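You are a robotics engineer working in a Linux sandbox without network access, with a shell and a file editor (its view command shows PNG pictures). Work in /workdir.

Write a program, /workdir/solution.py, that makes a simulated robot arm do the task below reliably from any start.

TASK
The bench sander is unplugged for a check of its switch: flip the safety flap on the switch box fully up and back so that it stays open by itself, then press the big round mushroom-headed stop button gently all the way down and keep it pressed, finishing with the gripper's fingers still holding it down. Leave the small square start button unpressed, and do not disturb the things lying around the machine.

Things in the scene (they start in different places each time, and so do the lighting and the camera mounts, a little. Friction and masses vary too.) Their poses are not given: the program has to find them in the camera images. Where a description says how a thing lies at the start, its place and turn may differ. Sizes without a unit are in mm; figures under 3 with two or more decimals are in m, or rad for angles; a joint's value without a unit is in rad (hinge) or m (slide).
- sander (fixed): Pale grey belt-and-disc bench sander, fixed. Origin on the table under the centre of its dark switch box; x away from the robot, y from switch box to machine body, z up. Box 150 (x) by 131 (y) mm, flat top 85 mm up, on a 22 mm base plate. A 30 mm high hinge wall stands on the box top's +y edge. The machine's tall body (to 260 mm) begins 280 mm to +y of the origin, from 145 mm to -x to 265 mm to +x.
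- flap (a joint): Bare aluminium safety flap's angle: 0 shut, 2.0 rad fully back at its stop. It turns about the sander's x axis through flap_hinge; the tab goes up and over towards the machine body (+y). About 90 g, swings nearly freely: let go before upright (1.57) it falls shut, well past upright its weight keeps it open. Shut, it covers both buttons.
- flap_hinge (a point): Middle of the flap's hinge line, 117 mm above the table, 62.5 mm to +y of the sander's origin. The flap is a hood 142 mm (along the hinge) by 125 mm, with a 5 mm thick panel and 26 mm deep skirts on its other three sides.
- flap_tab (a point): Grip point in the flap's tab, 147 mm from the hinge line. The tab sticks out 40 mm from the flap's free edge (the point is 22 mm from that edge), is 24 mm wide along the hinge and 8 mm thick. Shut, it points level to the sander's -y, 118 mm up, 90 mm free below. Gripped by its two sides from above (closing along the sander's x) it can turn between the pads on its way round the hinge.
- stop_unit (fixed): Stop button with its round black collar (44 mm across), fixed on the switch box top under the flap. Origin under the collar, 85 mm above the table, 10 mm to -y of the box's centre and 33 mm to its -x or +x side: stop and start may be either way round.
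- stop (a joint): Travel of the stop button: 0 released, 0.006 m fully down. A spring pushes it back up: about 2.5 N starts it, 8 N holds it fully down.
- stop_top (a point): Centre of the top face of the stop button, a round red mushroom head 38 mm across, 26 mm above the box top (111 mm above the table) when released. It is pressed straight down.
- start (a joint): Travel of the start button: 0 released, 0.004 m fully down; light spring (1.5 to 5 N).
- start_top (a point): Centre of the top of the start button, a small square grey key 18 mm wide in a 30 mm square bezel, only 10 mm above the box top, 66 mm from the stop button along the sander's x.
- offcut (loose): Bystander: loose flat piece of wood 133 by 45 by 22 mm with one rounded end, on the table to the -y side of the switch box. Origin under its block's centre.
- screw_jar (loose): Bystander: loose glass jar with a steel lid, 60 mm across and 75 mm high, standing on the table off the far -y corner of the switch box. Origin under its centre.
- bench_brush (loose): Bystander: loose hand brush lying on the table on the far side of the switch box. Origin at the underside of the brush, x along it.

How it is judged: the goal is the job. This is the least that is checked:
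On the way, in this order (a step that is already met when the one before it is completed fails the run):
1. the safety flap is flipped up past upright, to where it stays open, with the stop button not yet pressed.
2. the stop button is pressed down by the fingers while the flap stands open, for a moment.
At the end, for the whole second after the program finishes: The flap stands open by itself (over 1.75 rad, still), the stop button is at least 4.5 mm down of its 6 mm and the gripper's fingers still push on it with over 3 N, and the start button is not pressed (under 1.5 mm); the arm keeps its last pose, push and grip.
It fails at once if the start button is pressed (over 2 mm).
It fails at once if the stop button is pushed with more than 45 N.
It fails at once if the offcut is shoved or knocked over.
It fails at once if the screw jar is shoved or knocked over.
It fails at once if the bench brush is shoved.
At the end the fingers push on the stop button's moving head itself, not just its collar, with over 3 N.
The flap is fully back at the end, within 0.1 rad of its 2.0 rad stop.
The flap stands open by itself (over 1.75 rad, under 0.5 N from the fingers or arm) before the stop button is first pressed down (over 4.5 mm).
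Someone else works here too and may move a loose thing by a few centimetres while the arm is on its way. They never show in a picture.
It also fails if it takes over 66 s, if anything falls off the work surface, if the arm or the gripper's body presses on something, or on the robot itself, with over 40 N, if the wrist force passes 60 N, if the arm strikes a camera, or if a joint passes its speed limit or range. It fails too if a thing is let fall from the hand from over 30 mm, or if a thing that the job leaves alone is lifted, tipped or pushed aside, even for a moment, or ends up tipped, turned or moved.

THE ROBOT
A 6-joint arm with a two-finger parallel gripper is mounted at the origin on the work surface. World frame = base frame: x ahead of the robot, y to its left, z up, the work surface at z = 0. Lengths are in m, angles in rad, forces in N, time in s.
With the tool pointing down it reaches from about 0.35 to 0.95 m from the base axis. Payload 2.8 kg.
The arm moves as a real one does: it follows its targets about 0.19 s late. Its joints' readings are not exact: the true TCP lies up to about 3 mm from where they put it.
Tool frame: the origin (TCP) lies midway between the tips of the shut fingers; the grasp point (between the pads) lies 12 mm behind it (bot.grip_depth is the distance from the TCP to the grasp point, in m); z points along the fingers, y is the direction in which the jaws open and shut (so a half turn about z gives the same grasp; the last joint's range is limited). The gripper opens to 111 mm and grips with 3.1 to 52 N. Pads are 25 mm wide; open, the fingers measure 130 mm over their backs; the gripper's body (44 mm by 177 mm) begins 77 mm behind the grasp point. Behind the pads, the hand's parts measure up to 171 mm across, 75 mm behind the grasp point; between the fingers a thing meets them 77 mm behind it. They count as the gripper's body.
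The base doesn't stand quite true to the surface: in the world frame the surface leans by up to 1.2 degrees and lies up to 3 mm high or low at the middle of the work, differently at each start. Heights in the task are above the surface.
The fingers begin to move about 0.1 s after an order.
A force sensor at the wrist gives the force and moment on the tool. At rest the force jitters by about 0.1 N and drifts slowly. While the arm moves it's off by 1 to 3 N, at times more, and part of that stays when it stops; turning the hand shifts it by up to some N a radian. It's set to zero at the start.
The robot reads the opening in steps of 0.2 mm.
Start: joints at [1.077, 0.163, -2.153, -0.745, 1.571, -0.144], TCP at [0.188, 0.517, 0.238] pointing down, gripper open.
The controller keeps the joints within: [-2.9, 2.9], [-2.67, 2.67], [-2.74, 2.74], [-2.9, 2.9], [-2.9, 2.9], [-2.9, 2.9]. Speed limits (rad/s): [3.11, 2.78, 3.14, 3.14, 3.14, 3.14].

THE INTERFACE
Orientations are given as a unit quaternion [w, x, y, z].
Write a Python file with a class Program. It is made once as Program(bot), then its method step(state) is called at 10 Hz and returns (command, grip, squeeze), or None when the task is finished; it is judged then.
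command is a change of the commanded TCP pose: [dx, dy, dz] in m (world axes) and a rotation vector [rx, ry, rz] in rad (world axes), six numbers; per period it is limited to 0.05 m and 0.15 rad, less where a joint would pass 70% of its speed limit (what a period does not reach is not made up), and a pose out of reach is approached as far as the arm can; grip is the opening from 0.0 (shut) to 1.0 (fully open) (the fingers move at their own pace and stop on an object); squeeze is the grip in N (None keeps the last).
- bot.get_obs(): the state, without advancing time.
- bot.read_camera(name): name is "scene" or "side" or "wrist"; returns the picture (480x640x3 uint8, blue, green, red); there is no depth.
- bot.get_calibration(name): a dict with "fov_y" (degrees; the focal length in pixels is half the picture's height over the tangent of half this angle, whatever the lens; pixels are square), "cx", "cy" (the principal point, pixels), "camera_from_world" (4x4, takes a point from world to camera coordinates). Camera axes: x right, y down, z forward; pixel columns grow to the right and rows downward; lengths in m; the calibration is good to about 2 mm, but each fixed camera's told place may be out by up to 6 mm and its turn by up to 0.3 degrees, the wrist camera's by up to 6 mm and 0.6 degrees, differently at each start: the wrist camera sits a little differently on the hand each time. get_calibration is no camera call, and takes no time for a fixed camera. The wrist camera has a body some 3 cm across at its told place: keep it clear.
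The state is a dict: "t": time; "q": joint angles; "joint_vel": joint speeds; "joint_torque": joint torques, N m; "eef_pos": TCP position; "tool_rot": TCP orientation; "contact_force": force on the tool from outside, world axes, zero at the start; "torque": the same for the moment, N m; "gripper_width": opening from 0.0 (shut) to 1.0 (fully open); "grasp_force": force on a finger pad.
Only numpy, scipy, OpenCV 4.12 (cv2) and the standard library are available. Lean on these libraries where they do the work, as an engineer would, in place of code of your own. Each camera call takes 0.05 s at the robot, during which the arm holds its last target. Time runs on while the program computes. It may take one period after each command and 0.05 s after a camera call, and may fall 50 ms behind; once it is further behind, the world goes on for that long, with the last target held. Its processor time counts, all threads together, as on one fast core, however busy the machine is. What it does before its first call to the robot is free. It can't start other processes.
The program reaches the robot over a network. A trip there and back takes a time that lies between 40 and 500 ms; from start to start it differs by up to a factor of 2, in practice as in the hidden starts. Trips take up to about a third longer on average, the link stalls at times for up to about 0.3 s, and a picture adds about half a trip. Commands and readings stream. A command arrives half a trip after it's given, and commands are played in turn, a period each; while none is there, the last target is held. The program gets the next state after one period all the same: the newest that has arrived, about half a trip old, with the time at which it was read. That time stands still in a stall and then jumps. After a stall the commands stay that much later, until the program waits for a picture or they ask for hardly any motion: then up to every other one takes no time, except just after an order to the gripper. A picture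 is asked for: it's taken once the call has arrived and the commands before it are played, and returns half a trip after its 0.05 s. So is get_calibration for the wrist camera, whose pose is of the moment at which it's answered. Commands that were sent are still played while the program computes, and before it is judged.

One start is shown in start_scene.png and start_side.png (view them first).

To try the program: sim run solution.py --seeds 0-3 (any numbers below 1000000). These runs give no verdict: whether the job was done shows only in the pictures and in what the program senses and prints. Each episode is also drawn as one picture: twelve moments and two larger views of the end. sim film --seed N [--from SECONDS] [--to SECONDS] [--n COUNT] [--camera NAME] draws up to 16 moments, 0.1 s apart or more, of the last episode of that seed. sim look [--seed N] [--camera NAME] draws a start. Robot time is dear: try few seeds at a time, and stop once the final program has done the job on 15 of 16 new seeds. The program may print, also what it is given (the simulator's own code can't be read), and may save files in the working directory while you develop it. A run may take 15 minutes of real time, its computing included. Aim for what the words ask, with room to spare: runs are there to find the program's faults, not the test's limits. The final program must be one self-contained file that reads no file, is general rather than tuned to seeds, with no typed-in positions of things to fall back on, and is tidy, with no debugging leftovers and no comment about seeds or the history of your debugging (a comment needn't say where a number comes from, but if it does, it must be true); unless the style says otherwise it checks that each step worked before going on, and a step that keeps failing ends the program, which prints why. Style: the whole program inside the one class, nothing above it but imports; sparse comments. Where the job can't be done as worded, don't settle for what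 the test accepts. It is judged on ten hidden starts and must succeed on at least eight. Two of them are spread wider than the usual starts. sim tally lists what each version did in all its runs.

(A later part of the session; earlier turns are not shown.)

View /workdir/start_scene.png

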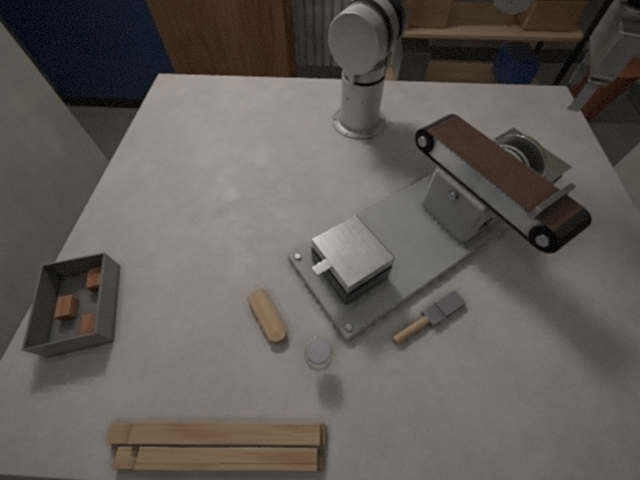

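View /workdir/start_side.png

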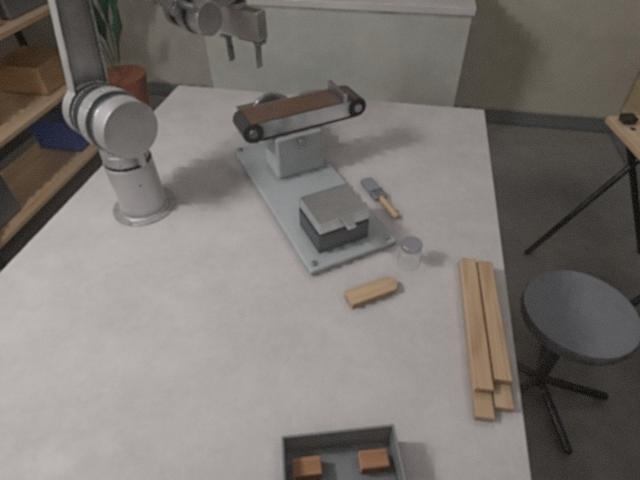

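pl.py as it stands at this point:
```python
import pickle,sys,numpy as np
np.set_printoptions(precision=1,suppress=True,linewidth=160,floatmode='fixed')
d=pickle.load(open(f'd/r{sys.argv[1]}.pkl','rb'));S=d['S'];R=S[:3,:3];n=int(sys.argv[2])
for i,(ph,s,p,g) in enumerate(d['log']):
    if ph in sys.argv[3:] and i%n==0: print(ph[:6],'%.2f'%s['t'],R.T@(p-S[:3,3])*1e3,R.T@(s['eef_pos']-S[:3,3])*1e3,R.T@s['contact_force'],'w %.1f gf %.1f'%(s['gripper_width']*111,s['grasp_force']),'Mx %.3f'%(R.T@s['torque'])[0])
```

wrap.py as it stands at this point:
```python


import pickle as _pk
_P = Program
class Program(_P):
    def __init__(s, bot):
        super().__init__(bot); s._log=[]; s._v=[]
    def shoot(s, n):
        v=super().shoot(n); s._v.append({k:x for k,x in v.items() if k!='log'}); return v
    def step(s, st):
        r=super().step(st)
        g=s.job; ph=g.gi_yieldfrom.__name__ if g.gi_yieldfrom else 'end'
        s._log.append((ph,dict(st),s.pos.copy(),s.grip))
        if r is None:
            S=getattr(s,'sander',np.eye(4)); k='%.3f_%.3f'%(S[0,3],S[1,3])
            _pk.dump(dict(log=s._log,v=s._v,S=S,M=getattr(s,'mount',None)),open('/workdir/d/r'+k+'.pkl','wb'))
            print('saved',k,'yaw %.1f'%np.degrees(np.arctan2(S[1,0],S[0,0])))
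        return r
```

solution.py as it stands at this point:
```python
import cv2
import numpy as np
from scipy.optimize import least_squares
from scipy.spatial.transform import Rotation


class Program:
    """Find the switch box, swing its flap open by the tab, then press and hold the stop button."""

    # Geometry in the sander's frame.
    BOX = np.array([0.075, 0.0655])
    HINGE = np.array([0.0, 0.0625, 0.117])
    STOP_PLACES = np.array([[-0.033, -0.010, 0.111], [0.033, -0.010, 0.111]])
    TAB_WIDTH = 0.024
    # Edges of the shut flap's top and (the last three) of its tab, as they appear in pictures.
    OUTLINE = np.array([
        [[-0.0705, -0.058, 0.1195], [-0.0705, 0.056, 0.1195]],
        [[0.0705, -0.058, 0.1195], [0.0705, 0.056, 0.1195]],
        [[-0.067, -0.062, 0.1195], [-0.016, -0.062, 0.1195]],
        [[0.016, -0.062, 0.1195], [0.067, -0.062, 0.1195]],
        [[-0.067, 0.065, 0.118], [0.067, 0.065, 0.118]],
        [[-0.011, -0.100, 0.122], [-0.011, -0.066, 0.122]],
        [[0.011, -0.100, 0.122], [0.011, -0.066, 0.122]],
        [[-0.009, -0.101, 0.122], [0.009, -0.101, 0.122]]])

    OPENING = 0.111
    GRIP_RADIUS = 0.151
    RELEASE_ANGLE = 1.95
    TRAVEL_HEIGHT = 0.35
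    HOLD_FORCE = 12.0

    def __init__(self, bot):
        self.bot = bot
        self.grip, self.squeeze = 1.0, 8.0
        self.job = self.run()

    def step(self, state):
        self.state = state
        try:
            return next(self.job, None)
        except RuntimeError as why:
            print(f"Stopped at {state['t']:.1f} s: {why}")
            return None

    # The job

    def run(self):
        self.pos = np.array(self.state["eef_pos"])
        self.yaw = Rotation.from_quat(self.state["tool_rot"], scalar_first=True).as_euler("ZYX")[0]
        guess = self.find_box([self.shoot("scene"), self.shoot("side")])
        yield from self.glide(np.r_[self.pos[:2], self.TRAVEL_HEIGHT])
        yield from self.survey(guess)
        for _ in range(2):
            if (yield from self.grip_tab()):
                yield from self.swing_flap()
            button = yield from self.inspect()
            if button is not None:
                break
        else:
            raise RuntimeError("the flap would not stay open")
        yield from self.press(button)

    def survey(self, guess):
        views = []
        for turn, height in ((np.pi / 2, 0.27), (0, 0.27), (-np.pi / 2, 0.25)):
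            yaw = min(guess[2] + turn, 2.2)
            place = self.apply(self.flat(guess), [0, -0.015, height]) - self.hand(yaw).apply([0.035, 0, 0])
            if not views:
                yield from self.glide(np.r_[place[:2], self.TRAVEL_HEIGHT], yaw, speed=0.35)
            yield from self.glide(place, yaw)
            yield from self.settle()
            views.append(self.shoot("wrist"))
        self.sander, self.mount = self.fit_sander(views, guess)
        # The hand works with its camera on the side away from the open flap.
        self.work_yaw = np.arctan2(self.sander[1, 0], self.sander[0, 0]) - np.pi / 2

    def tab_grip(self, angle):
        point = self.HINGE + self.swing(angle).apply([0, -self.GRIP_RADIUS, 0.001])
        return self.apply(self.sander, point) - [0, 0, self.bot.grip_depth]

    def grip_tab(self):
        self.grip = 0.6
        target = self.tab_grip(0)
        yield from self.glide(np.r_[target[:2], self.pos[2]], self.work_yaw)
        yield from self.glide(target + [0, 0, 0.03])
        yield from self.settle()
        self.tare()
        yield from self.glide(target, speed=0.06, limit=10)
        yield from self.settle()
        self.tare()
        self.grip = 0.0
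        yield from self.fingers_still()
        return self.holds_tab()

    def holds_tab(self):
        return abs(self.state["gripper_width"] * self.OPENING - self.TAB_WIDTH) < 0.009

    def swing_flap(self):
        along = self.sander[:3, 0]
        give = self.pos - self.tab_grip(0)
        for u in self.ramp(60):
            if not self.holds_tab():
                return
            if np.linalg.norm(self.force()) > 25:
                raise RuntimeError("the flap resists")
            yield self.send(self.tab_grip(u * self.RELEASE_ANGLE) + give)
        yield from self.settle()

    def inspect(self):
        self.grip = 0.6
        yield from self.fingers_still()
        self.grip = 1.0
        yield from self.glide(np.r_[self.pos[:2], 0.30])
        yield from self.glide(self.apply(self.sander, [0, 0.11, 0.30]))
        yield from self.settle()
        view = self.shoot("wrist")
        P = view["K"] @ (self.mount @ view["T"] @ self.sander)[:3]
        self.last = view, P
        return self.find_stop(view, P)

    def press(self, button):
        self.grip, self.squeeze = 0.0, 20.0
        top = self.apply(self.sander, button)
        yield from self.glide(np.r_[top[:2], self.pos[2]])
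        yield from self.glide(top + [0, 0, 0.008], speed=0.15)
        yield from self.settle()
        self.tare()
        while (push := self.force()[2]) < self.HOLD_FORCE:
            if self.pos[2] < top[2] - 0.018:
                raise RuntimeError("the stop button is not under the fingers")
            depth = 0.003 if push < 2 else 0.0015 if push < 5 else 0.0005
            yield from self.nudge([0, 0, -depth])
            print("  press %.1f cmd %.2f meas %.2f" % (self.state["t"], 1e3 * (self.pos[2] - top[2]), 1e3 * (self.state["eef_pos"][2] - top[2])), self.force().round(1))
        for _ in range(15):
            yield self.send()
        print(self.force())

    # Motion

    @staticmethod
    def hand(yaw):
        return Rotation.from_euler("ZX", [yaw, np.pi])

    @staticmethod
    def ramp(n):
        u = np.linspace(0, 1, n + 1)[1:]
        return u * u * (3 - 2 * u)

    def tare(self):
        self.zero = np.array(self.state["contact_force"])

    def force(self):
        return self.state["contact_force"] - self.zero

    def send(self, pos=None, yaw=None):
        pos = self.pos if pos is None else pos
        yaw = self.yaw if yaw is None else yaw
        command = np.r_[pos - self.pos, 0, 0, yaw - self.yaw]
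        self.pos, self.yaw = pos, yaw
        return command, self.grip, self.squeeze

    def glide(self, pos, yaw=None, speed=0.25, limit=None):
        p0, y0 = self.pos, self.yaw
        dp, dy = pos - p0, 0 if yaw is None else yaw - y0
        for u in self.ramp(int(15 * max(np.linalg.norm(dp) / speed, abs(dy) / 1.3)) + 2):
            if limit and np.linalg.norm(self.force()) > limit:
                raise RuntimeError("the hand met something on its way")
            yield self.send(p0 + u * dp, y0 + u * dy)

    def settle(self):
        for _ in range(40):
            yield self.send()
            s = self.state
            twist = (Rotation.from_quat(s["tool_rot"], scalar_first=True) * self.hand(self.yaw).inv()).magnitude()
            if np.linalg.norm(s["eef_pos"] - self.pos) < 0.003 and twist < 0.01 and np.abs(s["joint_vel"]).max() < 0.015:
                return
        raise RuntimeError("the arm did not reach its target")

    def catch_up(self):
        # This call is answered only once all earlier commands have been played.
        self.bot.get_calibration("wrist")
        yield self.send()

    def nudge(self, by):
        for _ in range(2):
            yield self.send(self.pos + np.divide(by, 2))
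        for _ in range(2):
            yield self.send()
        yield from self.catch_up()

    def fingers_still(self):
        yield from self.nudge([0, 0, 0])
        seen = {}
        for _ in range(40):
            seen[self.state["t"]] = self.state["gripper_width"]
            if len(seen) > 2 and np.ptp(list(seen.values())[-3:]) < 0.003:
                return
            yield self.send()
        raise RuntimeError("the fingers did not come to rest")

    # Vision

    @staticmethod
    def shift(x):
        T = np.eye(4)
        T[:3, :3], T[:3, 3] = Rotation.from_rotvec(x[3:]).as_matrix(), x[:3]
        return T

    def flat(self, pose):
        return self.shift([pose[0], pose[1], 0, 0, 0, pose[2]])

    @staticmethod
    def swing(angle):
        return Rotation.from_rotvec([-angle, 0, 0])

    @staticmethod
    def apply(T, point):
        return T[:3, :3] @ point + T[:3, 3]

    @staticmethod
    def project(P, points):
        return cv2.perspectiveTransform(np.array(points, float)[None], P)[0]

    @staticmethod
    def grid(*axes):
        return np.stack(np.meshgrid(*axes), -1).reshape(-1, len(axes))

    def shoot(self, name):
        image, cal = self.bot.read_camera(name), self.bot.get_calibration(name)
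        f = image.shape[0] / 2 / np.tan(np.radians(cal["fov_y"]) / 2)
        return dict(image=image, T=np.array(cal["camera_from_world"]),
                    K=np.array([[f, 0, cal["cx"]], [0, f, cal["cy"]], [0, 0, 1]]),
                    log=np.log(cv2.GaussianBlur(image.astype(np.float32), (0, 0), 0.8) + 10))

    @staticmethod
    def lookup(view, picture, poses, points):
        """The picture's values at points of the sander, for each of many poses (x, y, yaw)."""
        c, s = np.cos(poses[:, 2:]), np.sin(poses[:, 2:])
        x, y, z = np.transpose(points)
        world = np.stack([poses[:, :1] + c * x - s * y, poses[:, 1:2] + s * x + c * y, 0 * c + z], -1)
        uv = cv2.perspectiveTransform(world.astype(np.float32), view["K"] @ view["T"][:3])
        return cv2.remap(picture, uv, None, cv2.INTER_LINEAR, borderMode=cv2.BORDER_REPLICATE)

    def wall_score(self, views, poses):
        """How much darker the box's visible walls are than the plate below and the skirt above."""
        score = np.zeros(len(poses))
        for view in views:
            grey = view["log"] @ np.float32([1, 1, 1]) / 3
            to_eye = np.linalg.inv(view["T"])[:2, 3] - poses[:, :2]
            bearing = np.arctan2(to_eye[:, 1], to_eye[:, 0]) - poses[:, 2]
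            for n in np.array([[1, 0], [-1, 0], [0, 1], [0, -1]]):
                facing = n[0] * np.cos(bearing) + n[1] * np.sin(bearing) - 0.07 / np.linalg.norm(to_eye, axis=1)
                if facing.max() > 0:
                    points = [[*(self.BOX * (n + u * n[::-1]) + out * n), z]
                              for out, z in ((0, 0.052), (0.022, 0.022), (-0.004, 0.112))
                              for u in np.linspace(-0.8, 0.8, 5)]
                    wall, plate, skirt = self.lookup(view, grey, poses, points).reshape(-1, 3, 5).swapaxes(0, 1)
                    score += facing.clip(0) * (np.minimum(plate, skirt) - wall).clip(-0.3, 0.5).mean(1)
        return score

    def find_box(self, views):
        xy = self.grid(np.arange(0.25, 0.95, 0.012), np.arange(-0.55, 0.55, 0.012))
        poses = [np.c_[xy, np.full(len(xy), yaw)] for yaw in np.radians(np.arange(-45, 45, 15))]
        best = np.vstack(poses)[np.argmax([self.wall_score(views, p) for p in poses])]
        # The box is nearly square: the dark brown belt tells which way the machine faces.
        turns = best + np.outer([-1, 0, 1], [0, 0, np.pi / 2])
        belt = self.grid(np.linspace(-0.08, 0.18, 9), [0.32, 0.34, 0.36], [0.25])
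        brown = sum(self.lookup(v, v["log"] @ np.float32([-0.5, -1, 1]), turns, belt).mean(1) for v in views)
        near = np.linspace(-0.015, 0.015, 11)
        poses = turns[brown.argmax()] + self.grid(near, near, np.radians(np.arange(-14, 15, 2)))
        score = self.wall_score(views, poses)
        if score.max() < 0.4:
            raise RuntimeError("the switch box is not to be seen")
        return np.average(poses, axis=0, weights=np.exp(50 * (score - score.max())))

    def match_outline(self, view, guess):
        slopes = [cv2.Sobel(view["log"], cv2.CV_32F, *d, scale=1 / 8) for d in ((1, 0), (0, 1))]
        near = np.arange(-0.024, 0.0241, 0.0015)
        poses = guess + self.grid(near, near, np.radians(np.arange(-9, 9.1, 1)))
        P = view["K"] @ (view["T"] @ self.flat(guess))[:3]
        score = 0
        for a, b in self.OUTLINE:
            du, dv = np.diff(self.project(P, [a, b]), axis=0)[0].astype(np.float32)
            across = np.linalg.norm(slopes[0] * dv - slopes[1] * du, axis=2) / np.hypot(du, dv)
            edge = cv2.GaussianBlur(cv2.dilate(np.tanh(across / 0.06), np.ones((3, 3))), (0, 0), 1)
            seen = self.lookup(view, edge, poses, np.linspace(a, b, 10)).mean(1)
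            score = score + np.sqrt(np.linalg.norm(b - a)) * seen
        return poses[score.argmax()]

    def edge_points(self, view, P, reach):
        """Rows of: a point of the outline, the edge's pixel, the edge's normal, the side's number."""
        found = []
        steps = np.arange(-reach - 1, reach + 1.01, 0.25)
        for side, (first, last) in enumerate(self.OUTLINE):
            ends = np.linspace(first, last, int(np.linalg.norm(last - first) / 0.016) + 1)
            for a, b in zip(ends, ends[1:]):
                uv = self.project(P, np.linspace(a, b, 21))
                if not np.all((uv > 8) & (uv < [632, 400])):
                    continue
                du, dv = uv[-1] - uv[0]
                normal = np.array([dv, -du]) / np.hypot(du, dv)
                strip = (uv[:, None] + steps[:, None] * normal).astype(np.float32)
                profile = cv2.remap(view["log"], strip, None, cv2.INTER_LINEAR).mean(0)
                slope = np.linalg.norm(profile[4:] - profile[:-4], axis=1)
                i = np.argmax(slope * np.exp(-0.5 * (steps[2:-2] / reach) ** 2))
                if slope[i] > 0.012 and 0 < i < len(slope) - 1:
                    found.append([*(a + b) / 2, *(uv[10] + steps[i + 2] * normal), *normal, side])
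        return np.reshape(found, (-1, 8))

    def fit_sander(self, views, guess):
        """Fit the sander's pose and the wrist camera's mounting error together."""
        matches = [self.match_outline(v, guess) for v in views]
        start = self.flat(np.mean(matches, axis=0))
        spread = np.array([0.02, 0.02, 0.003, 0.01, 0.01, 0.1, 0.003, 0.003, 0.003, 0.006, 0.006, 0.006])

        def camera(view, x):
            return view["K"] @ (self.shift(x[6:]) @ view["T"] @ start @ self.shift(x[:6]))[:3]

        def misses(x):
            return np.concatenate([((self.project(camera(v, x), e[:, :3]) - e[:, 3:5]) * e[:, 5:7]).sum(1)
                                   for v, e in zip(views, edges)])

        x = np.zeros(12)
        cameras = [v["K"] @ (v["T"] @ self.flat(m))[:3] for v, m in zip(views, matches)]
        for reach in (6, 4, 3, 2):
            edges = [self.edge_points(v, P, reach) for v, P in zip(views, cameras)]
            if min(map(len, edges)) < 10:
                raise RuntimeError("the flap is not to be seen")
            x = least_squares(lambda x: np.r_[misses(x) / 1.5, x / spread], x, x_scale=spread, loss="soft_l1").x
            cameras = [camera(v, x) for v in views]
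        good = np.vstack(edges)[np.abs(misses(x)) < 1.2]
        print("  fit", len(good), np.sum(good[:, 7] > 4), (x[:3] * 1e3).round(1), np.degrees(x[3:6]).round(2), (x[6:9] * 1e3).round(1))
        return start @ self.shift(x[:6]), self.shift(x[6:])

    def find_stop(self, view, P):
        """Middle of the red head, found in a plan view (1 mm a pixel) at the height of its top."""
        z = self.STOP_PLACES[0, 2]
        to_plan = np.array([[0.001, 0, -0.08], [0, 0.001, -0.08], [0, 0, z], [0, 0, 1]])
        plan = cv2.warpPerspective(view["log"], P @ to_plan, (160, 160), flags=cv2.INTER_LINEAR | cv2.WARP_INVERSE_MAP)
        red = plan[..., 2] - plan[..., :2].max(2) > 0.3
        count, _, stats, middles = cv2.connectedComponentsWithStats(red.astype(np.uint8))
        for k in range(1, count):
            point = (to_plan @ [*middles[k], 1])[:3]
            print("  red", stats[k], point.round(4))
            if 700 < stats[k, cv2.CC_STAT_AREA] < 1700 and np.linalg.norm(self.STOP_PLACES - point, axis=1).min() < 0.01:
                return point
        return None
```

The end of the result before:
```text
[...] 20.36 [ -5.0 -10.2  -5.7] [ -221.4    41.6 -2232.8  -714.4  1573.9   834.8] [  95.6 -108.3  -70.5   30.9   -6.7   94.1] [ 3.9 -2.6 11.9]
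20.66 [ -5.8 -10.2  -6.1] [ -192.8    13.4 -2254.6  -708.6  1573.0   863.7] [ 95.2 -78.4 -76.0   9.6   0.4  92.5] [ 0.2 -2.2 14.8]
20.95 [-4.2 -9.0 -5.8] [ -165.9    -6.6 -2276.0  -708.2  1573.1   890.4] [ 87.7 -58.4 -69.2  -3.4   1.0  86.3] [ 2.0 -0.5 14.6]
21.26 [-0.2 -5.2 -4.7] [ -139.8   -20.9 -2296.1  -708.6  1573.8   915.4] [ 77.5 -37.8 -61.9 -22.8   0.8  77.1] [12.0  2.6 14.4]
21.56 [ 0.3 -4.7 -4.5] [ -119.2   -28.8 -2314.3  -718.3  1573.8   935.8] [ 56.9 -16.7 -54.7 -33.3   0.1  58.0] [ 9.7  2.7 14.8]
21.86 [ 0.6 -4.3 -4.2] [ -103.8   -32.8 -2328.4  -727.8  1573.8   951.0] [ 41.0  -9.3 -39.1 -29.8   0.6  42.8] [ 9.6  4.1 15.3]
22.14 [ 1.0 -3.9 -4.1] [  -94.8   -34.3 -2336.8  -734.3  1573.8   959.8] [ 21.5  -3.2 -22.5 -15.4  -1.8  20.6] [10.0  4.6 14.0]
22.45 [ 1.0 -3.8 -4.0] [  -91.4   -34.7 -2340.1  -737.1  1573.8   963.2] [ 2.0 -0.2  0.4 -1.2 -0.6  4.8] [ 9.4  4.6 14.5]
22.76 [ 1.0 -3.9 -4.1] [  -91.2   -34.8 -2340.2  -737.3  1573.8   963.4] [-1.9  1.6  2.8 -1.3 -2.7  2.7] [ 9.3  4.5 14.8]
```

```bash
cd /workdir; python3 - <<'E'
s=open('solution.py').read()
s=s.replace("1.0, 8.0","1.0, 4.5")
s=s.replace("""self.RELEASE_ANGLE) + give)
        yield from self.settle()""","""self.RELEASE_ANGLE) + give)
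        yield from self.nudge([0, 0, 0])""")
s=s.replace("< 0.003 and twist < 0.01","< 0.006 and twist < 0.02")
open('solution.py','w').write(s)
E
cat solution.py wrap.py > dev.py; sim run dev.py --seeds 1-2
```

```text
seed 1: ran (33.28 s, 0.47 s of it while the program computed)
  peaks (forces smoothed over 0.04 s; joint_speed as a share of its limit): {'wrist_N': 11.64, 'joint_speed': 0.39}
  printed:
      fit 98 14 [-0.4 -0.3  0.2] [ 0.52  0.35 -0.04] [-3.7  0.4 -0.1]
    Stopped at 31.7 s: the flap would not stay open
    saved 0.524_-0.062 yaw 29.8
seed 2: ran (38.7 s, 0.44 s of it while the program computed)
  peaks (forces smoothed over 0.04 s; joint_speed as a share of its limit): {'wrist_N': 20.93, 'joint_speed': 0.39}
  printed:
      fit 95 14 [ 0.4  0.5 -0.9] [ 0.26  0.28 -0.22] [1.3 1.6 1.4]
      red [  92   52   39   40 1248] [ 0.0313 -0.0088  0.111 ]
      press 29.7 cmd 5.00 meas 5.35 [-0.  -0.1  0.4]
      press 30.2 cmd 2.00 meas 2.20 [0.4 0.1 0.3]
      press 31.0 cmd -1.00 meas -0.70 [ 0.4 -0.1  0.3]
      press 31.6 cmd -4.00 meas -3.14 [-1.4  1.7  4.2]
      press 32.2 cmd -5.50 meas -4.65 [2.1 0.5 5.8]
      press 32.8 cmd -6.00 meas -5.14 [0.8 1.3 6.2]
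      press 33.4 cmd -6.50 meas -5.70 [-0.2  1.9  7.1]
      press 34.0 cmd -7.00 meas -6.05 [2.1 0.8 7.3]
      press 34.5 cmd -7.50 meas -6.49 [1.  1.5 7.6]
      press 35.2 cmd -8.00 meas -6.95 [-2.9  3.7 12. ]
      press 35.8 cmd -8.50 meas -7.03 [-6.   5.2 19.5]
    [-5.85288449  5.33716086 19.40417239]
    saved 0.481_-0.129 yaw -44.2
seed 1 drawn, picture: /workdir/pics/film_46_1.png
seed 2 drawn, picture: /workdir/pics/film_46_2.png
2 run
```

```bash
cd /workdir; python3 pl.py 0.524_-0.062 3 swing_flap inspect; python3 pl.py 0.481_-0.129 3 swing_flap; python3 -c "
import pickle,cv2,numpy as np
I=[pickle.load(open(f'd/r{k}.pkl','rb'))['v'][5]['image'] for k in ('0.524_-0.062','0.481_-0.129')]
cv2.imwrite('m.png',cv2.resize(np.hstack(I),None,fx=1.5,fy=1.5))"
```

View /workdir/m.png

View /workdir/pics/film_46_2.png

```text
swing_ 16.04 [  0.1 -88.6 107.5] [  0.4 -88.5 107.2] [-7.1  2.4  8.2] w 24.1 gf 4.5 Mx 0.333
swing_ 16.35 [  0.1 -88.5 112.3] [  0.4 -88.5 107.2] [-7.1  2.3  8.3] w 24.1 gf 4.5 Mx 0.328
swing_ 16.65 [  0.1 -87.8 120.8] [  0.2 -88.3 107.6] [ 0.5 -8.3 -0.4] w 24.1 gf 4.5 Mx -1.728
swing_ 16.96 [  0.1 -86.2 132.4] [ -0.4 -87.3 115.3] [ 9.0 -6.6  0.3] w 25.0 gf 4.5 Mx -1.363
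swing_ 17.26 [  0.1 -82.9 146.6] [ -1.8 -85.4 125.1] [ 8.2 -5.8 -0.7] w 28.1 gf 4.5 Mx -1.191
swing_ 17.55 [  0.1 -77.4 162.6] [ -3.1 -82.9 137.4] [ 9.4  1.0 -2.1] w 31.0 gf 4.5 Mx -0.018
inspec 17.86 [  0.1 -75.0 168.2] [ -4.3 -78.7 152.8] [10.3  1.2 -0.6] w 33.6 gf 4.5 Mx 0.210
inspec 18.15 [  0.1 -75.0 168.2] [ -3.3 -75.7 163.9] [ 0.1  0.5 -0.1] w 53.7 gf 0.0 Mx -0.014
inspec 18.55 [  0.0 -75.0 172.7] [  0.2 -74.7 168.2] [-0.5  0.7  0.2] w 66.5 gf 0.0 Mx -0.003
inspec 18.85 [ -0.3 -74.5 223.3] [  0.0 -74.3 170.7] [ 0.6  0.9 -0.2] w 76.1 gf 0.0 Mx 0.003
inspec 19.14 [ -0.6 -73.9 283.8] [  0.3 -74.5 209.8] [-1.4 -0.9 -1.4] w 109.0 gf 0.0 Mx 0.015
inspec 19.44 [ -0.7 -70.7 300.5] [  0.4 -74.5 272.4] [ 0.1 -0.3  0.7] w 111.0 gf 0.0 Mx -0.004
inspec 19.75 [ -0.6 -32.3 300.4] [ -0.2 -71.7 300.5] [-1.1 -0.3 -0.4] w 111.0 gf 0.0 Mx 0.004
inspec 20.05 [ -0.3  28.7 300.2] [  0.5 -41.1 301.4] [-1.0  1.0 -0.2] w 111.0 gf 0.0 Mx -0.022
inspec 20.35 [ -0.1  85.2 300.1] [  0.1  17.4 301.1] [ 0.2 -0.1 -0.2] w 111.0 gf 0.0 Mx 0.007
inspec 20.65 [ -0.0 110.0 300.0] [  1.3  74.5 302.1] [-0.6  0.9 -0.6] w 111.0 gf 0.0 Mx 0.010
inspec 20.94 [ -0.0 110.0 300.0] [  0.9 106.2 301.4] [-0.3  0.8 -0.4] w 111.0 gf 0.0 Mx 0.031
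swing_ 26.42 [  0.1 -88.6 106.7] [  0.3 -88.6 107.2] [-5.2  2.8  8.2] w 24.1 gf 4.5 Mx 0.435
swing_ 26.72 [  0.1 -88.5 110.3] [  0.3 -88.6 107.3] [-5.0  2.9  8.0] w 24.1 gf 4.5 Mx 0.456
swing_ 27.02 [  0.1 -88.1 117.6] [  0.3 -88.6 107.3] [-5.1  2.9  8.2] w 24.1 gf 4.5 Mx 0.442
swing_ 27.32 [  0.1 -86.9 128.2] [  0.1 -88.0 110.6] [ 5.9 -7.1 -0.2] w 24.1 gf 4.5 Mx -1.473
swing_ 27.62 [  0.1 -84.2 141.6] [ -0.6 -86.4 119.1] [ 9.3 -6.4  0.3] w 25.4 gf 4.5 Mx -1.392
swing_ 27.91 [  0.1 -79.5 157.1] [ -2.1 -84.3 129.6] [ 8.6 -3.4 -0.8] w 28.5 gf 4.5 Mx -0.795
swing_ 28.22 [  0.1 -72.3 173.8] [ -3.6 -81.2 143.4] [ 9.6  3.6 -1.4] w 32.1 gf 4.5 Mx 0.424
inspec 28.52 [  0.1 -72.3 173.8] [ -3.8 -76.0 159.7] [9.5 0.2 0.0] w 32.7 gf 4.5 Mx 0.043
inspec 28.99 [  0.1 -72.3 173.8] [ -0.7 -72.1 172.5] [ 0.1  0.6 -0.0] w 66.3 gf 0.0 Mx -0.006
inspec 29.28 [ -0.0 -72.1 189.8] [  0.3 -72.0 174.1] [ 0.1  0.7 -0.3] w 66.5 gf 0.0 Mx -0.009
inspec 29.58 [ -0.4 -71.6 247.6] [ -0.1 -71.4 182.1] [ 0.8 -0.4 -1.5] w 86.9 gf 0.0 Mx -0.005
inspec 29.88 [ -0.7 -71.2 296.1] [  0.4 -71.9 232.4] [ 0.6  0.2 -0.2] w 110.8 gf 0.0 Mx 0.015
inspec 30.18 [ -0.6 -57.7 300.4] [  0.2 -71.6 287.7] [-0.6  2.0  0.0] w 111.0 gf 0.0 Mx -0.009
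inspec 30.48 [ -0.4  -3.0 300.3] [  1.3 -65.7 302.9] [ 0.9 -0.8  1.1] w 111.0 gf 0.0 Mx -0.042
inspec 30.78 [ -0.2  63.0 300.1] [  0.3 -17.5 301.3] [-3.1  0.5  1.5] w 111.0 gf 0.0 Mx -0.010
inspec 31.08 [ -0.0 106.4 300.0] [  1.0  46.8 302.6] [ 1.2 -0.4 -0.6] w 111.0 gf 0.0 Mx 0.019
inspec 31.38 [ -0.0 110.0 300.0] [  1.0  97.4 302.1] [-0.8  1.5  1.1] w 111.0 gf 0.0 Mx 0.033
swing_ 16.77 [  0.1 -88.5 108.6] [ -0.4 -88.2 106.8] [-4.2  0.5  7.5] w 24.1 gf 4.5 Mx 0.102
swing_ 17.07 [  0.1 -88.3 114.7] [ -0.4 -88.1 106.8] [-4.0  0.4  7.7] w 24.1 gf 4.5 Mx 0.087
swing_ 17.37 [  0.1 -87.4 124.3] [ -0.9 -88.2 108.4] [ 8.3  4.9 -1.0] w 24.5 gf 4.5 Mx 0.795
swing_ 17.68 [  0.1 -85.3 136.9] [ -2.6 -88.2 115.6] [ 8.6  5.6 -1.5] w 28.1 gf 4.5 Mx 1.147
swing_ 17.97 [  0.1 -81.3 151.8] [ -2.0 -87.8 125.9] [ 8.7  7.4 -2.0] w 26.8 gf 4.5 Mx 1.536
swing_ 18.27 [  0.1 -74.9 168.2] [ -1.1 -87.1 139.5] [ 9.0  7.7 -1.9] w 25.2 gf 4.5 Mx 1.366
swing_ 18.57 [  0.1 -65.8 185.2] [ -0.7 -83.2 154.9] [ 8.3 -0.3 -1.8] w 24.5 gf 4.5 Mx -0.253
swing_ 18.88 [  0.1 -53.7 202.0] [ -0.4 -76.7 171.3] [ 7.0 -6.0  0.8] w 24.1 gf 4.5 Mx -1.187
swing_ 19.18 [  0.1 -38.8 217.5] [ -0.3 -66.8 187.9] [ 3.9 -6.9  2.8] w 24.1 gf 4.5 Mx -1.422
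swing_ 19.48 [  0.1 -21.5 231.0] [ -0.3 -53.7 203.9] [ 1.9 -6.8  4.2] w 24.1 gf 4.5 Mx -1.341
swing_ 19.77 [  0.1  -2.3 241.9] [ -0.2 -37.8 218.4] [ 0.0 -6.2  5.5] w 24.1 gf 4.5 Mx -1.236
swing_ 20.07 [  0.1  17.7 249.7] [ -0.2 -19.7 230.5] [-3.3 -6.0  6.7] w 24.1 gf 4.5 Mx -1.089
swing_ 20.38 [  0.1  37.9 254.5] [ -0.3  -0.1 240.4] [-3.9 -2.4  2.4] w 24.1 gf 4.5 Mx -0.563
swing_ 20.68 [  0.1  57.1 256.4] [ -0.4  24.0 252.3] [-2.7  1.8 -5.7] w 24.1 gf 4.5 Mx 0.199
swing_ 20.98 [  0.1  74.7 256.0] [ -0.0  45.6 256.9] [-8.4 -1.0  5.4] w 25.0 gf 4.5 Mx -0.284
swing_ 21.27 [  0.1  89.9 254.0] [  0.1  64.4 258.2] [-10.6   0.1   5.2] w 25.4 gf 4.5 Mx -0.167
swing_ 21.57 [  0.1 102.3 251.1] [ -0.1  81.0 257.2] [-9.0 -0.7  5.7] w 25.2 gf 4.5 Mx -0.017
swing_ 21.87 [  0.1 111.6 248.3] [ -0.8  95.0 254.3] [-7.9  0.4  7.8] w 24.3 gf 4.5 Mx 0.155
swing_ 22.18 [  0.1 117.3 246.2] [ -1.2 106.1 250.8] [-4.3  1.4  7.4] w 24.1 gf 4.5 Mx 0.218
swing_ 22.48 [  0.1 119.3 245.4] [ -1.3 114.0 248.0] [-4.2  1.2  5.9] w 24.1 gf 4.5 Mx 0.266
swing_ 22.77 [  0.1 119.3 245.4] [ -1.3 118.5 246.3] [-4.0  1.1  6.0] w 24.1 gf 4.5 Mx 0.294
```

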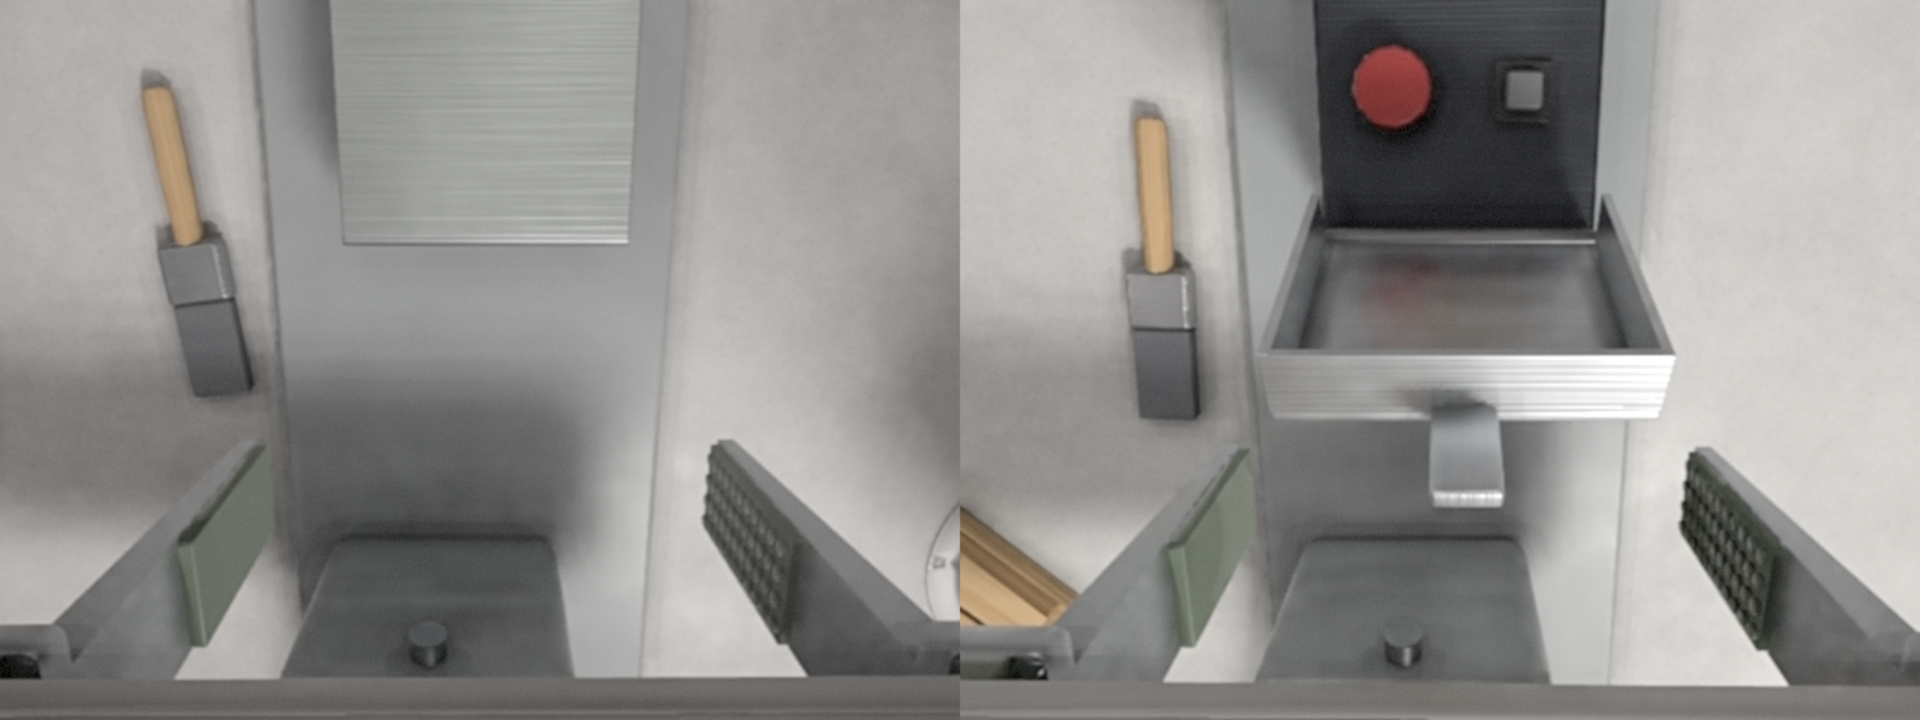

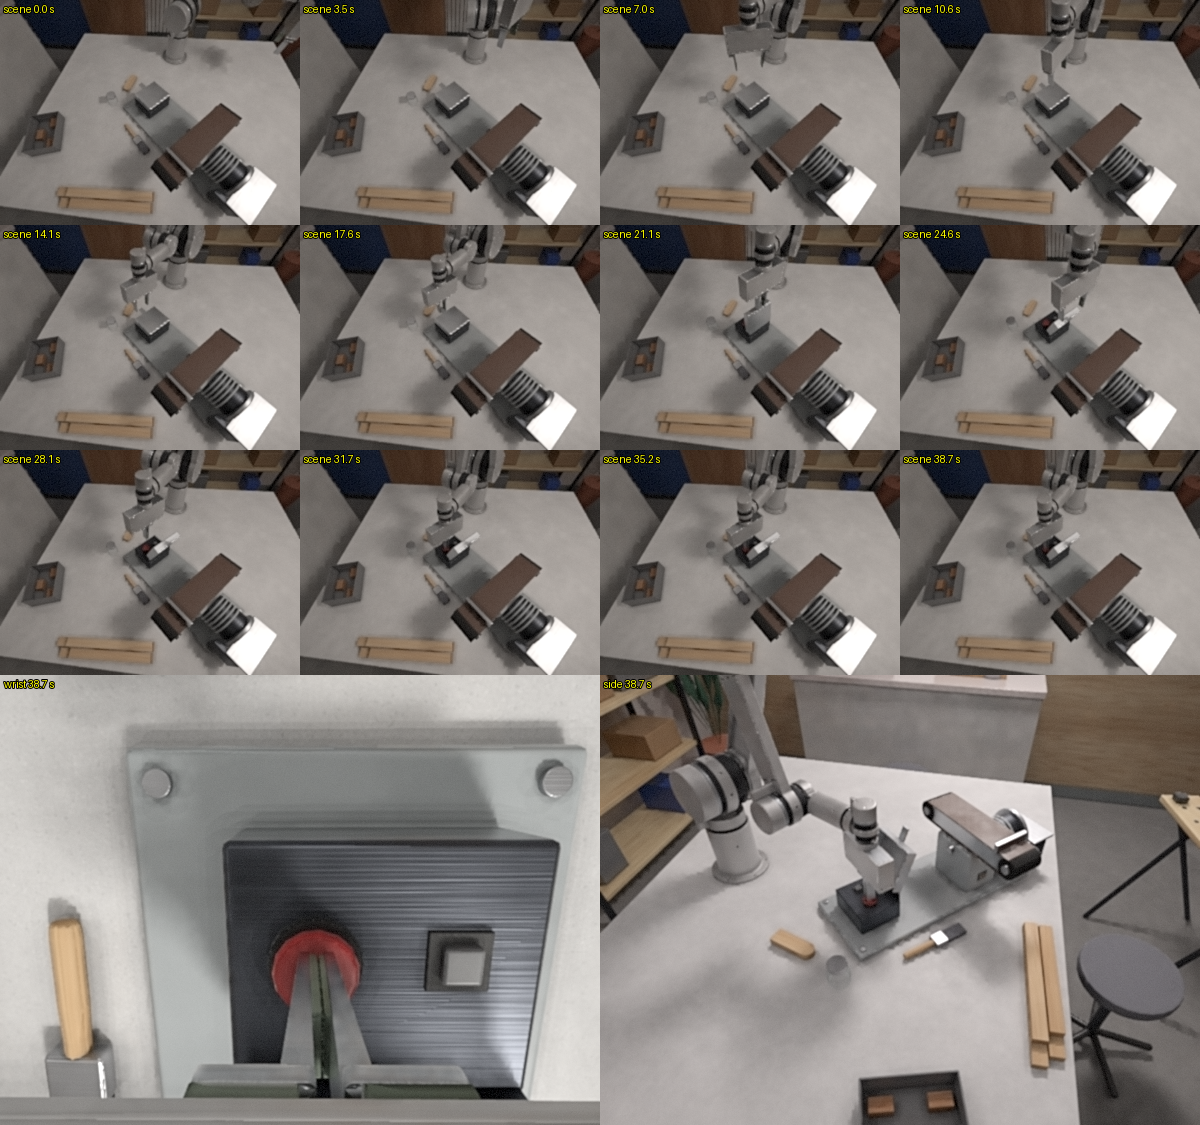

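```bash
cd /workdir; python3 - <<'E'
import re
s=open('solution.py').read()
def rep(a,b):
    global s
    assert a in s,a
    s=s.replace(a,b)
def between(a,b,new):
    global s
    i=s.index(a); j=s.index(b,i) if b else len(s)
    s=s[:i]+new+s[j:]
rep("1.0, 4.5","1.0, 5.0")
rep("HOLD_FORCE = 12.0","HOLD_FORCE = 11.5")
rep("    TAB_WIDTH = 0.024\n","")
rep("""[0.009, -0.101, 0.122]]])
""","""[0.009, -0.101, 0.122]]])
    # Edges of the front skirt and the tab that face upwards once the flap is open.
    FRONT = np.array([
        [[-0.067, -0.0625, 0.0915], [0.067, -0.0625, 0.0915]],
        [[-0.067, -0.0625, 0.1195], [-0.016, -0.0625, 0.1195]],
        [[0.016, -0.0625, 0.1195], [0.067, -0.0625, 0.1195]],
        [[-0.071, -0.0625, 0.094], [-0.071, -0.0625, 0.117]],
        [[0.071, -0.0625, 0.094], [0.071, -0.0625, 0.117]],
        [[-0.009, -0.1025, 0.122], [0.009, -0.1025, 0.122]]])
""")
between("        for _ in range(2):\n            if (yield","    def survey",'''        for _ in range(2):
            if (yield from self.grip_tab()):
                yield from self.swing_flap()
            view = yield from self.let_go_and_look()
            button = self.find_stop(view)
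            if button is not None:
                break
        else:
            raise RuntimeError("the flap could not be opened: the stop button is not in sight")
        angle = self.flap_angle(view)
        if abs(angle - 2.0) > 0.1:
            raise RuntimeError(f"the flap stands at {angle:.2f} rad, not at its stop")
        push, sunk = yield from self.press(button)
        print(f"Flap open at {angle:.2f} rad; stop button held with {push:.1f} N, {1000 * sunk:.1f} mm below its seen top.")

''')
between("        return self.holds_tab()","    # Motion",'''        return 0.019 < self.width() < 0.036

    def swing_flap(self):
        # The light grip lets the tab turn and slide between the pads, and the jaws yield sideways.
        for u in self.ramp(60):
            if self.width() < 0.015:
                return
            if np.linalg.norm(self.force()) > 25:
                raise RuntimeError("the flap resists")
            yield self.send(self.tab_grip(u * self.RELEASE_ANGLE))
        yield from self.nudge(0)

    def let_go_and_look(self):
        self.grip = 0.6
        yield from self.fingers_still()
        if self.width() < 0.05:
            raise RuntimeError("the fingers did not open")
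        self.grip = 1.0
        yield from self.glide(np.r_[self.pos[:2], 0.305])
        yield from self.glide(self.apply(self.sander, [0, 0.10, 0.305]))
        yield from self.settle()
        view = self.shoot("wrist")
        view["P"] = view["K"] @ (self.mount @ view["T"] @ self.sander)[:3]
        return view

    def press(self, button):
        self.grip, self.squeeze = 0.0, 20.0
        top = self.apply(self.sander, button)
        yield from self.glide(np.r_[top[:2], self.pos[2]])
        yield from self.glide(top + [0, 0, 0.009], speed=0.15)
        yield from self.settle()
        if self.width() > 0.004:
            raise RuntimeError("the fingers did not shut")
        yield from self.nudge(0)
        self.tare()
        free, held = self.state["eef_pos"][2], 0
        # Steps shrink as the spring's force says the end of the travel is near.
        while held < 2:
            push = self.force()[2]
            if push < 1.5:
                free = self.state["eef_pos"][2]
            if self.pos[2] < top[2] - 0.018:
                raise RuntimeError("the stop button is not under the fingers")
            held = held + 1 if push > self.HOLD_FORCE else 0
            yield from self.nudge(0 if held else -np.interp(push, [1.5, 4, 7], [0.003, 0.0016, 0.0003]))
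        height = self.state["eef_pos"][2]
        if free - height < 0.004:
            raise RuntimeError("the fingers met something that does not give like the stop button")
        return self.force()[2], top[2] - height

''')
rep('''    def tare(self):''','''    def width(self):
        return self.state["gripper_width"] * self.OPENING

    def tare(self):''')
between("    def glide(","    def settle",'''    def glide(self, pos, yaw=None, speed=0.25, limit=None):
        """Move smoothly, on a path that curves round the base."""
        start, end = (np.array([np.hypot(p[0], p[1]), np.arctan2(p[1], p[0]), p[2], w])
                      for p, w in ((self.pos, self.yaw), (pos, self.yaw if yaw is None else yaw)))
        seconds = 1.5 * max(np.linalg.norm(pos - self.pos) / speed, abs(end[3] - start[3]) / 1.3)
        for u in self.ramp(int(10 * seconds) + 2):
            if limit and np.linalg.norm(self.force()) > limit:
                raise RuntimeError("the hand met something on its way")
            radius, bearing, z, yaw = start + u * (end - start)
            yield self.send(np.array([radius * np.cos(bearing), radius * np.sin(bearing), z]), yaw)

''')
between("    def catch_up","    def fingers_still",'''    def nudge(self, dz):
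        for share in (0.5, 0.5, 0, 0):
            yield self.send(self.pos + [0, 0, share * dz])
        # This call is answered only after all earlier commands, so the next state shows their effect.
        self.bot.get_calibration("wrist")
        yield self.send()

''')
rep("self.nudge([0, 0, 0])","self.nudge(0)")
between("    def match_outline","    def edge_points",'''    def edge_strength(self, view, P, a, b):
        """Map, 0 to 1, of the picture's edges that run the same way as the model's edge from a to b."""
        if "slopes" not in view:
            view["slopes"] = [cv2.Sobel(view["log"], cv2.CV_32F, *d, scale=1 / 8) for d in ((1, 0), (0, 1))]
        du, dv = np.diff(self.project(P, [a, b]), axis=0)[0].astype(np.float32)
        across = np.linalg.norm(view["slopes"][0] * dv - view["slopes"][1] * du, axis=2) / np.hypot(du, dv)
        return cv2.GaussianBlur(cv2.dilate(np.tanh(across / 0.06), np.ones((3, 3))), (0, 0), 1)

    def match_outline(self, view, guess):
        near = np.arange(-0.024, 0.0241, 0.0015)
        poses = guess + self.grid(near, near, np.radians(np.arange(-9, 9.1, 1)))
        P = view["K"] @ (view["T"] @ self.flat(guess))[:3]
        score = 0
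        for a, b in self.OUTLINE:
            seen = self.lookup(view, self.edge_strength(view, P, a, b), poses, np.linspace(a, b, 10))
            score = score + np.sqrt(np.linalg.norm(b - a)) * seen.mean(1)
        return poses[score.argmax()]

''')
between('        print("  fit"',"        return start @",'''        if len(good) < 55 or np.sum(good[:, 7] >= 5) < 5:
            raise RuntimeError("the pictures do not match the flap and its tab")
        self.dbg = len(good), np.sum(good[:, 7] >= 5), (x[:3] * 1e3).round(1), np.degrees(x[3:6]).round(2), (x[6:9] * 1e3).round(1)
''')
between("    def find_stop",None,'''    def find_stop(self, view):
        """Middle of the red head, found in a plan view (1 mm a pixel) at the height of its top."""
        to_plan = np.array([[0.001, 0, -0.08], [0, 0.001, -0.08], [0, 0, self.STOP_PLACES[0, 2]], [0, 0, 1]])
        plan = cv2.warpPerspective(view["log"], view["P"] @ to_plan, (160, 130),
                                   flags=cv2.INTER_LINEAR | cv2.WARP_INVERSE_MAP)
        red = (plan[..., 2] - plan[..., :2].mean(2)).clip(0, 0.5)
        disc = cv2.getStructuringElement(cv2.MORPH_ELLIPSE, (39, 39)).astype(np.float32)
        _, redness, _, middle = cv2.minMaxLoc(cv2.filter2D(red, -1, disc / disc.sum()))
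        point = (to_plan @ [*middle, 1])[:3]
        self.dbg2 = redness, point
        if redness > 0.2 and np.linalg.norm(self.STOP_PLACES - point, axis=1).min() < 0.01:
            return point
        return None

    def flap_angle(self, view):
        angles = np.arange(1.6, 2.2, 0.005)
        score = 0
        for a, b in self.FRONT:
            lines = np.array([self.HINGE + self.swing(t).apply(np.linspace(a, b, 12) - self.HINGE) for t in angles])
            edge = self.edge_strength(view, view["P"], *lines[len(lines) // 2, [0, -1]])
            uv = cv2.perspectiveTransform(lines, view["P"]).astype(np.float32)
            score = score + cv2.remap(edge, uv, None, cv2.INTER_LINEAR).mean(1)
        self.dbg3 = score.max().round(2), score[abs(angles - 2) > 0.1].max().round(2)
        return angles[score.argmax()]
''')
open('solution.py','w').write(s)
w=open('wrap.py').read()
w=w.replace("            print('saved'","""            L=s._log; sw=[x[1] for x in L if x[0]=='swing_flap']
            print([getattr(s,n,None) for n in ('dbg','dbg2','dbg3')])
            if sw: print('swing w %.1f..%.1f F %.1f'%(min(x['gripper_width'] for x in sw)*111,max(x['gripper_width'] for x in sw)*111,max(np.linalg.norm(x['contact_force']) for x in sw)),'q',np.min([x[1]['q'] for x in L],0).round(2),np.max([x[1]['q'] for x in L],0).round(2))
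            print('saved'""")
open('wrap.py','w').write(w)
E
cat solution.py wrap.py > dev.py; sim run dev.py --seeds 0-5
```

```text
seed 0: ran (40.84 s, 0.57 s of it while the program computed)
  peaks (forces smoothed over 0.04 s; joint_speed as a share of its limit): {'wrist_N': 22.09, 'joint_speed': 0.39}
  printed:
    Flap open at 1.98 rad; stop button held with 18.7 N, 7.6 mm below its seen top.
    [(94, np.int64(13), array([1. , 0.5, 3.2]), array([-0.05, -0.32,  0.19]), array([ 0.9,  1.7, -2.4])), (0.4979378581047058, array([ 0.033, -0.009,  0.111])), (np.float32(4.73), np.float32(3.49))]
    swing w 24.1..26.8 F 14.8 q [-0.48 -0.09 -2.41 -1.26  1.57 -1.31] [ 1.08  0.51 -1.9  -0.38  1.57  2.12]
    saved 0.534_-0.093 yaw -38.8
seed 1: ran (39.3 s, 0.54 s of it while the program computed)
  peaks (forces smoothed over 0.04 s; joint_speed as a share of its limit): {'wrist_N': 21.83, 'joint_speed': 0.39}
  printed:
    Flap open at 1.99 rad; stop button held with 19.3 N, 6.9 mm below its seen top.
    [(97, np.int64(15), array([-0.3, -0.8,  0.3]), array([0.35, 0.36, 0.32]), array([-3.2,  0.3, -0.3])), (0.4983821511268616, array([ 0.032, -0.01 ,  0.111])), (np.float32(4.95), np.float32(3.95))]
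    swing w 24.1..32.5 F 14.3 q [-0.38 -0.15 -2.35 -1.19  1.57 -2.49] [ 1.08  0.53 -1.92 -0.38  1.58  0.97]
    saved 0.524_-0.063 yaw 29.8
seed 2: ran (39.02 s, 0.53 s of it while the program computed)
  peaks (forces smoothed over 0.04 s; joint_speed as a share of its limit): {'wrist_N': 13.88, 'joint_speed': 0.39}
  printed:
    Flap open at 1.99 rad; stop button held with 11.5 N, 7.0 mm below its seen top.
    [(96, np.int64(14), array([ 0.6,  0.8, -0.9]), array([ 0.37,  0.23, -0.22]), array([1.4, 1.6, 1.4])), (0.49690553545951843, array([ 0.031, -0.009,  0.111])), (np.float32(5.27), np.float32(4.15))]
    swing w 24.1..27.2 F 14.8 q [-0.6  -0.19 -2.53 -1.36  1.57 -1.36] [ 1.08  0.47 -1.96 -0.36  1.57  2.12]
    saved 0.481_-0.129 yaw -44.2
seed 3: ran (41.48 s, 0.58 s of it while the program computed)
  peaks (forces smoothed over 0.04 s; joint_speed as a share of its limit): {'wrist_N': 13.76, 'joint_speed': 0.39}
  printed:
    Flap open at 1.99 rad; stop button held with 12.7 N, 9.1 mm below its seen top.
    [(97, np.int64(15), array([-1.1,  0.3, -0.4]), array([ 0.23,  0.23, -0.13]), array([-0.1, -1.8, -0. ])), (0.4983846843242645, array([ 0.032, -0.009,  0.111])), (np.float32(4.26), np.float32(3.45))]
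    swing w 24.1..32.3 F 14.2 q [-0.65  0.   -2.15 -1.09  1.57 -2.11] [ 1.08  0.59 -1.81 -0.37  1.57  1.26]
    saved 0.543_-0.223 yaw -0.9
seed 4: ran (41.65 s, 0.53 s of it while the program computed)
  peaks (forces smoothed over 0.04 s; joint_speed as a share of its limit): {'wrist_N': 18.23, 'joint_speed': 0.39}
  printed:
    Flap open at 2.00 rad; stop button held with 16.1 N, 5.1 mm below its seen top.
    [(98, np.int64(14), array([-1.7, -0.2, -0.6]), array([ 0.07,  0.31, -0.16]), array([-0.1, -2.6,  0. ])), (0.4966800808906555, array([ 0.033, -0.009,  0.111])), (np.float32(4.68), np.float32(3.55))]
    swing w 24.1..31.8 F 13.2 q [-0.34  0.   -2.15 -0.96  1.57 -1.93] [ 1.08  0.68 -1.64 -0.34  1.58  1.44]
    saved 0.655_-0.060 yaw 5.8
seed 5: ran (38.13 s, 0.47 s of it while the program computed)
  peaks (forces smoothed over 0.04 s; joint_speed as a share of its limit): {'wrist_N': 15.91, 'joint_speed': 0.39}
  printed:
    Flap open at 1.97 rad; stop button held with 15.4 N, 4.3 mm below its seen top.
    [(94, np.int64(15), array([-0.7,  1.3,  1.1]), array([ 0.13, -0.78, -0.15]), array([ 1.8, -4.4, -2.1])), (0.49722766876220703, array([-0.032, -0.009,  0.111])), (np.float32(4.8), np.float32(3.84))]
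    swing w 23.9..26.3 F 14.7 q [-0.09  0.   -2.24 -1.17  1.57 -1.05] [ 1.08  0.53 -1.65 -0.38  1.57  2.25]
    saved 0.604_0.108 yaw -27.4
seed 0 drawn, picture: /workdir/pics/film_52_0.png
seed 1 drawn, picture: /workdir/pics/film_52_1.png
seed 2 drawn, picture: /workdir/pics/film_52_2.png
seed 3 drawn, picture: /workdir/pics/film_52_3.png
seed 4 drawn, picture: /workdir/pics/film_52_4.png
seed 5 drawn, picture: /workdir/pics/film_52_5.png
6 run
```

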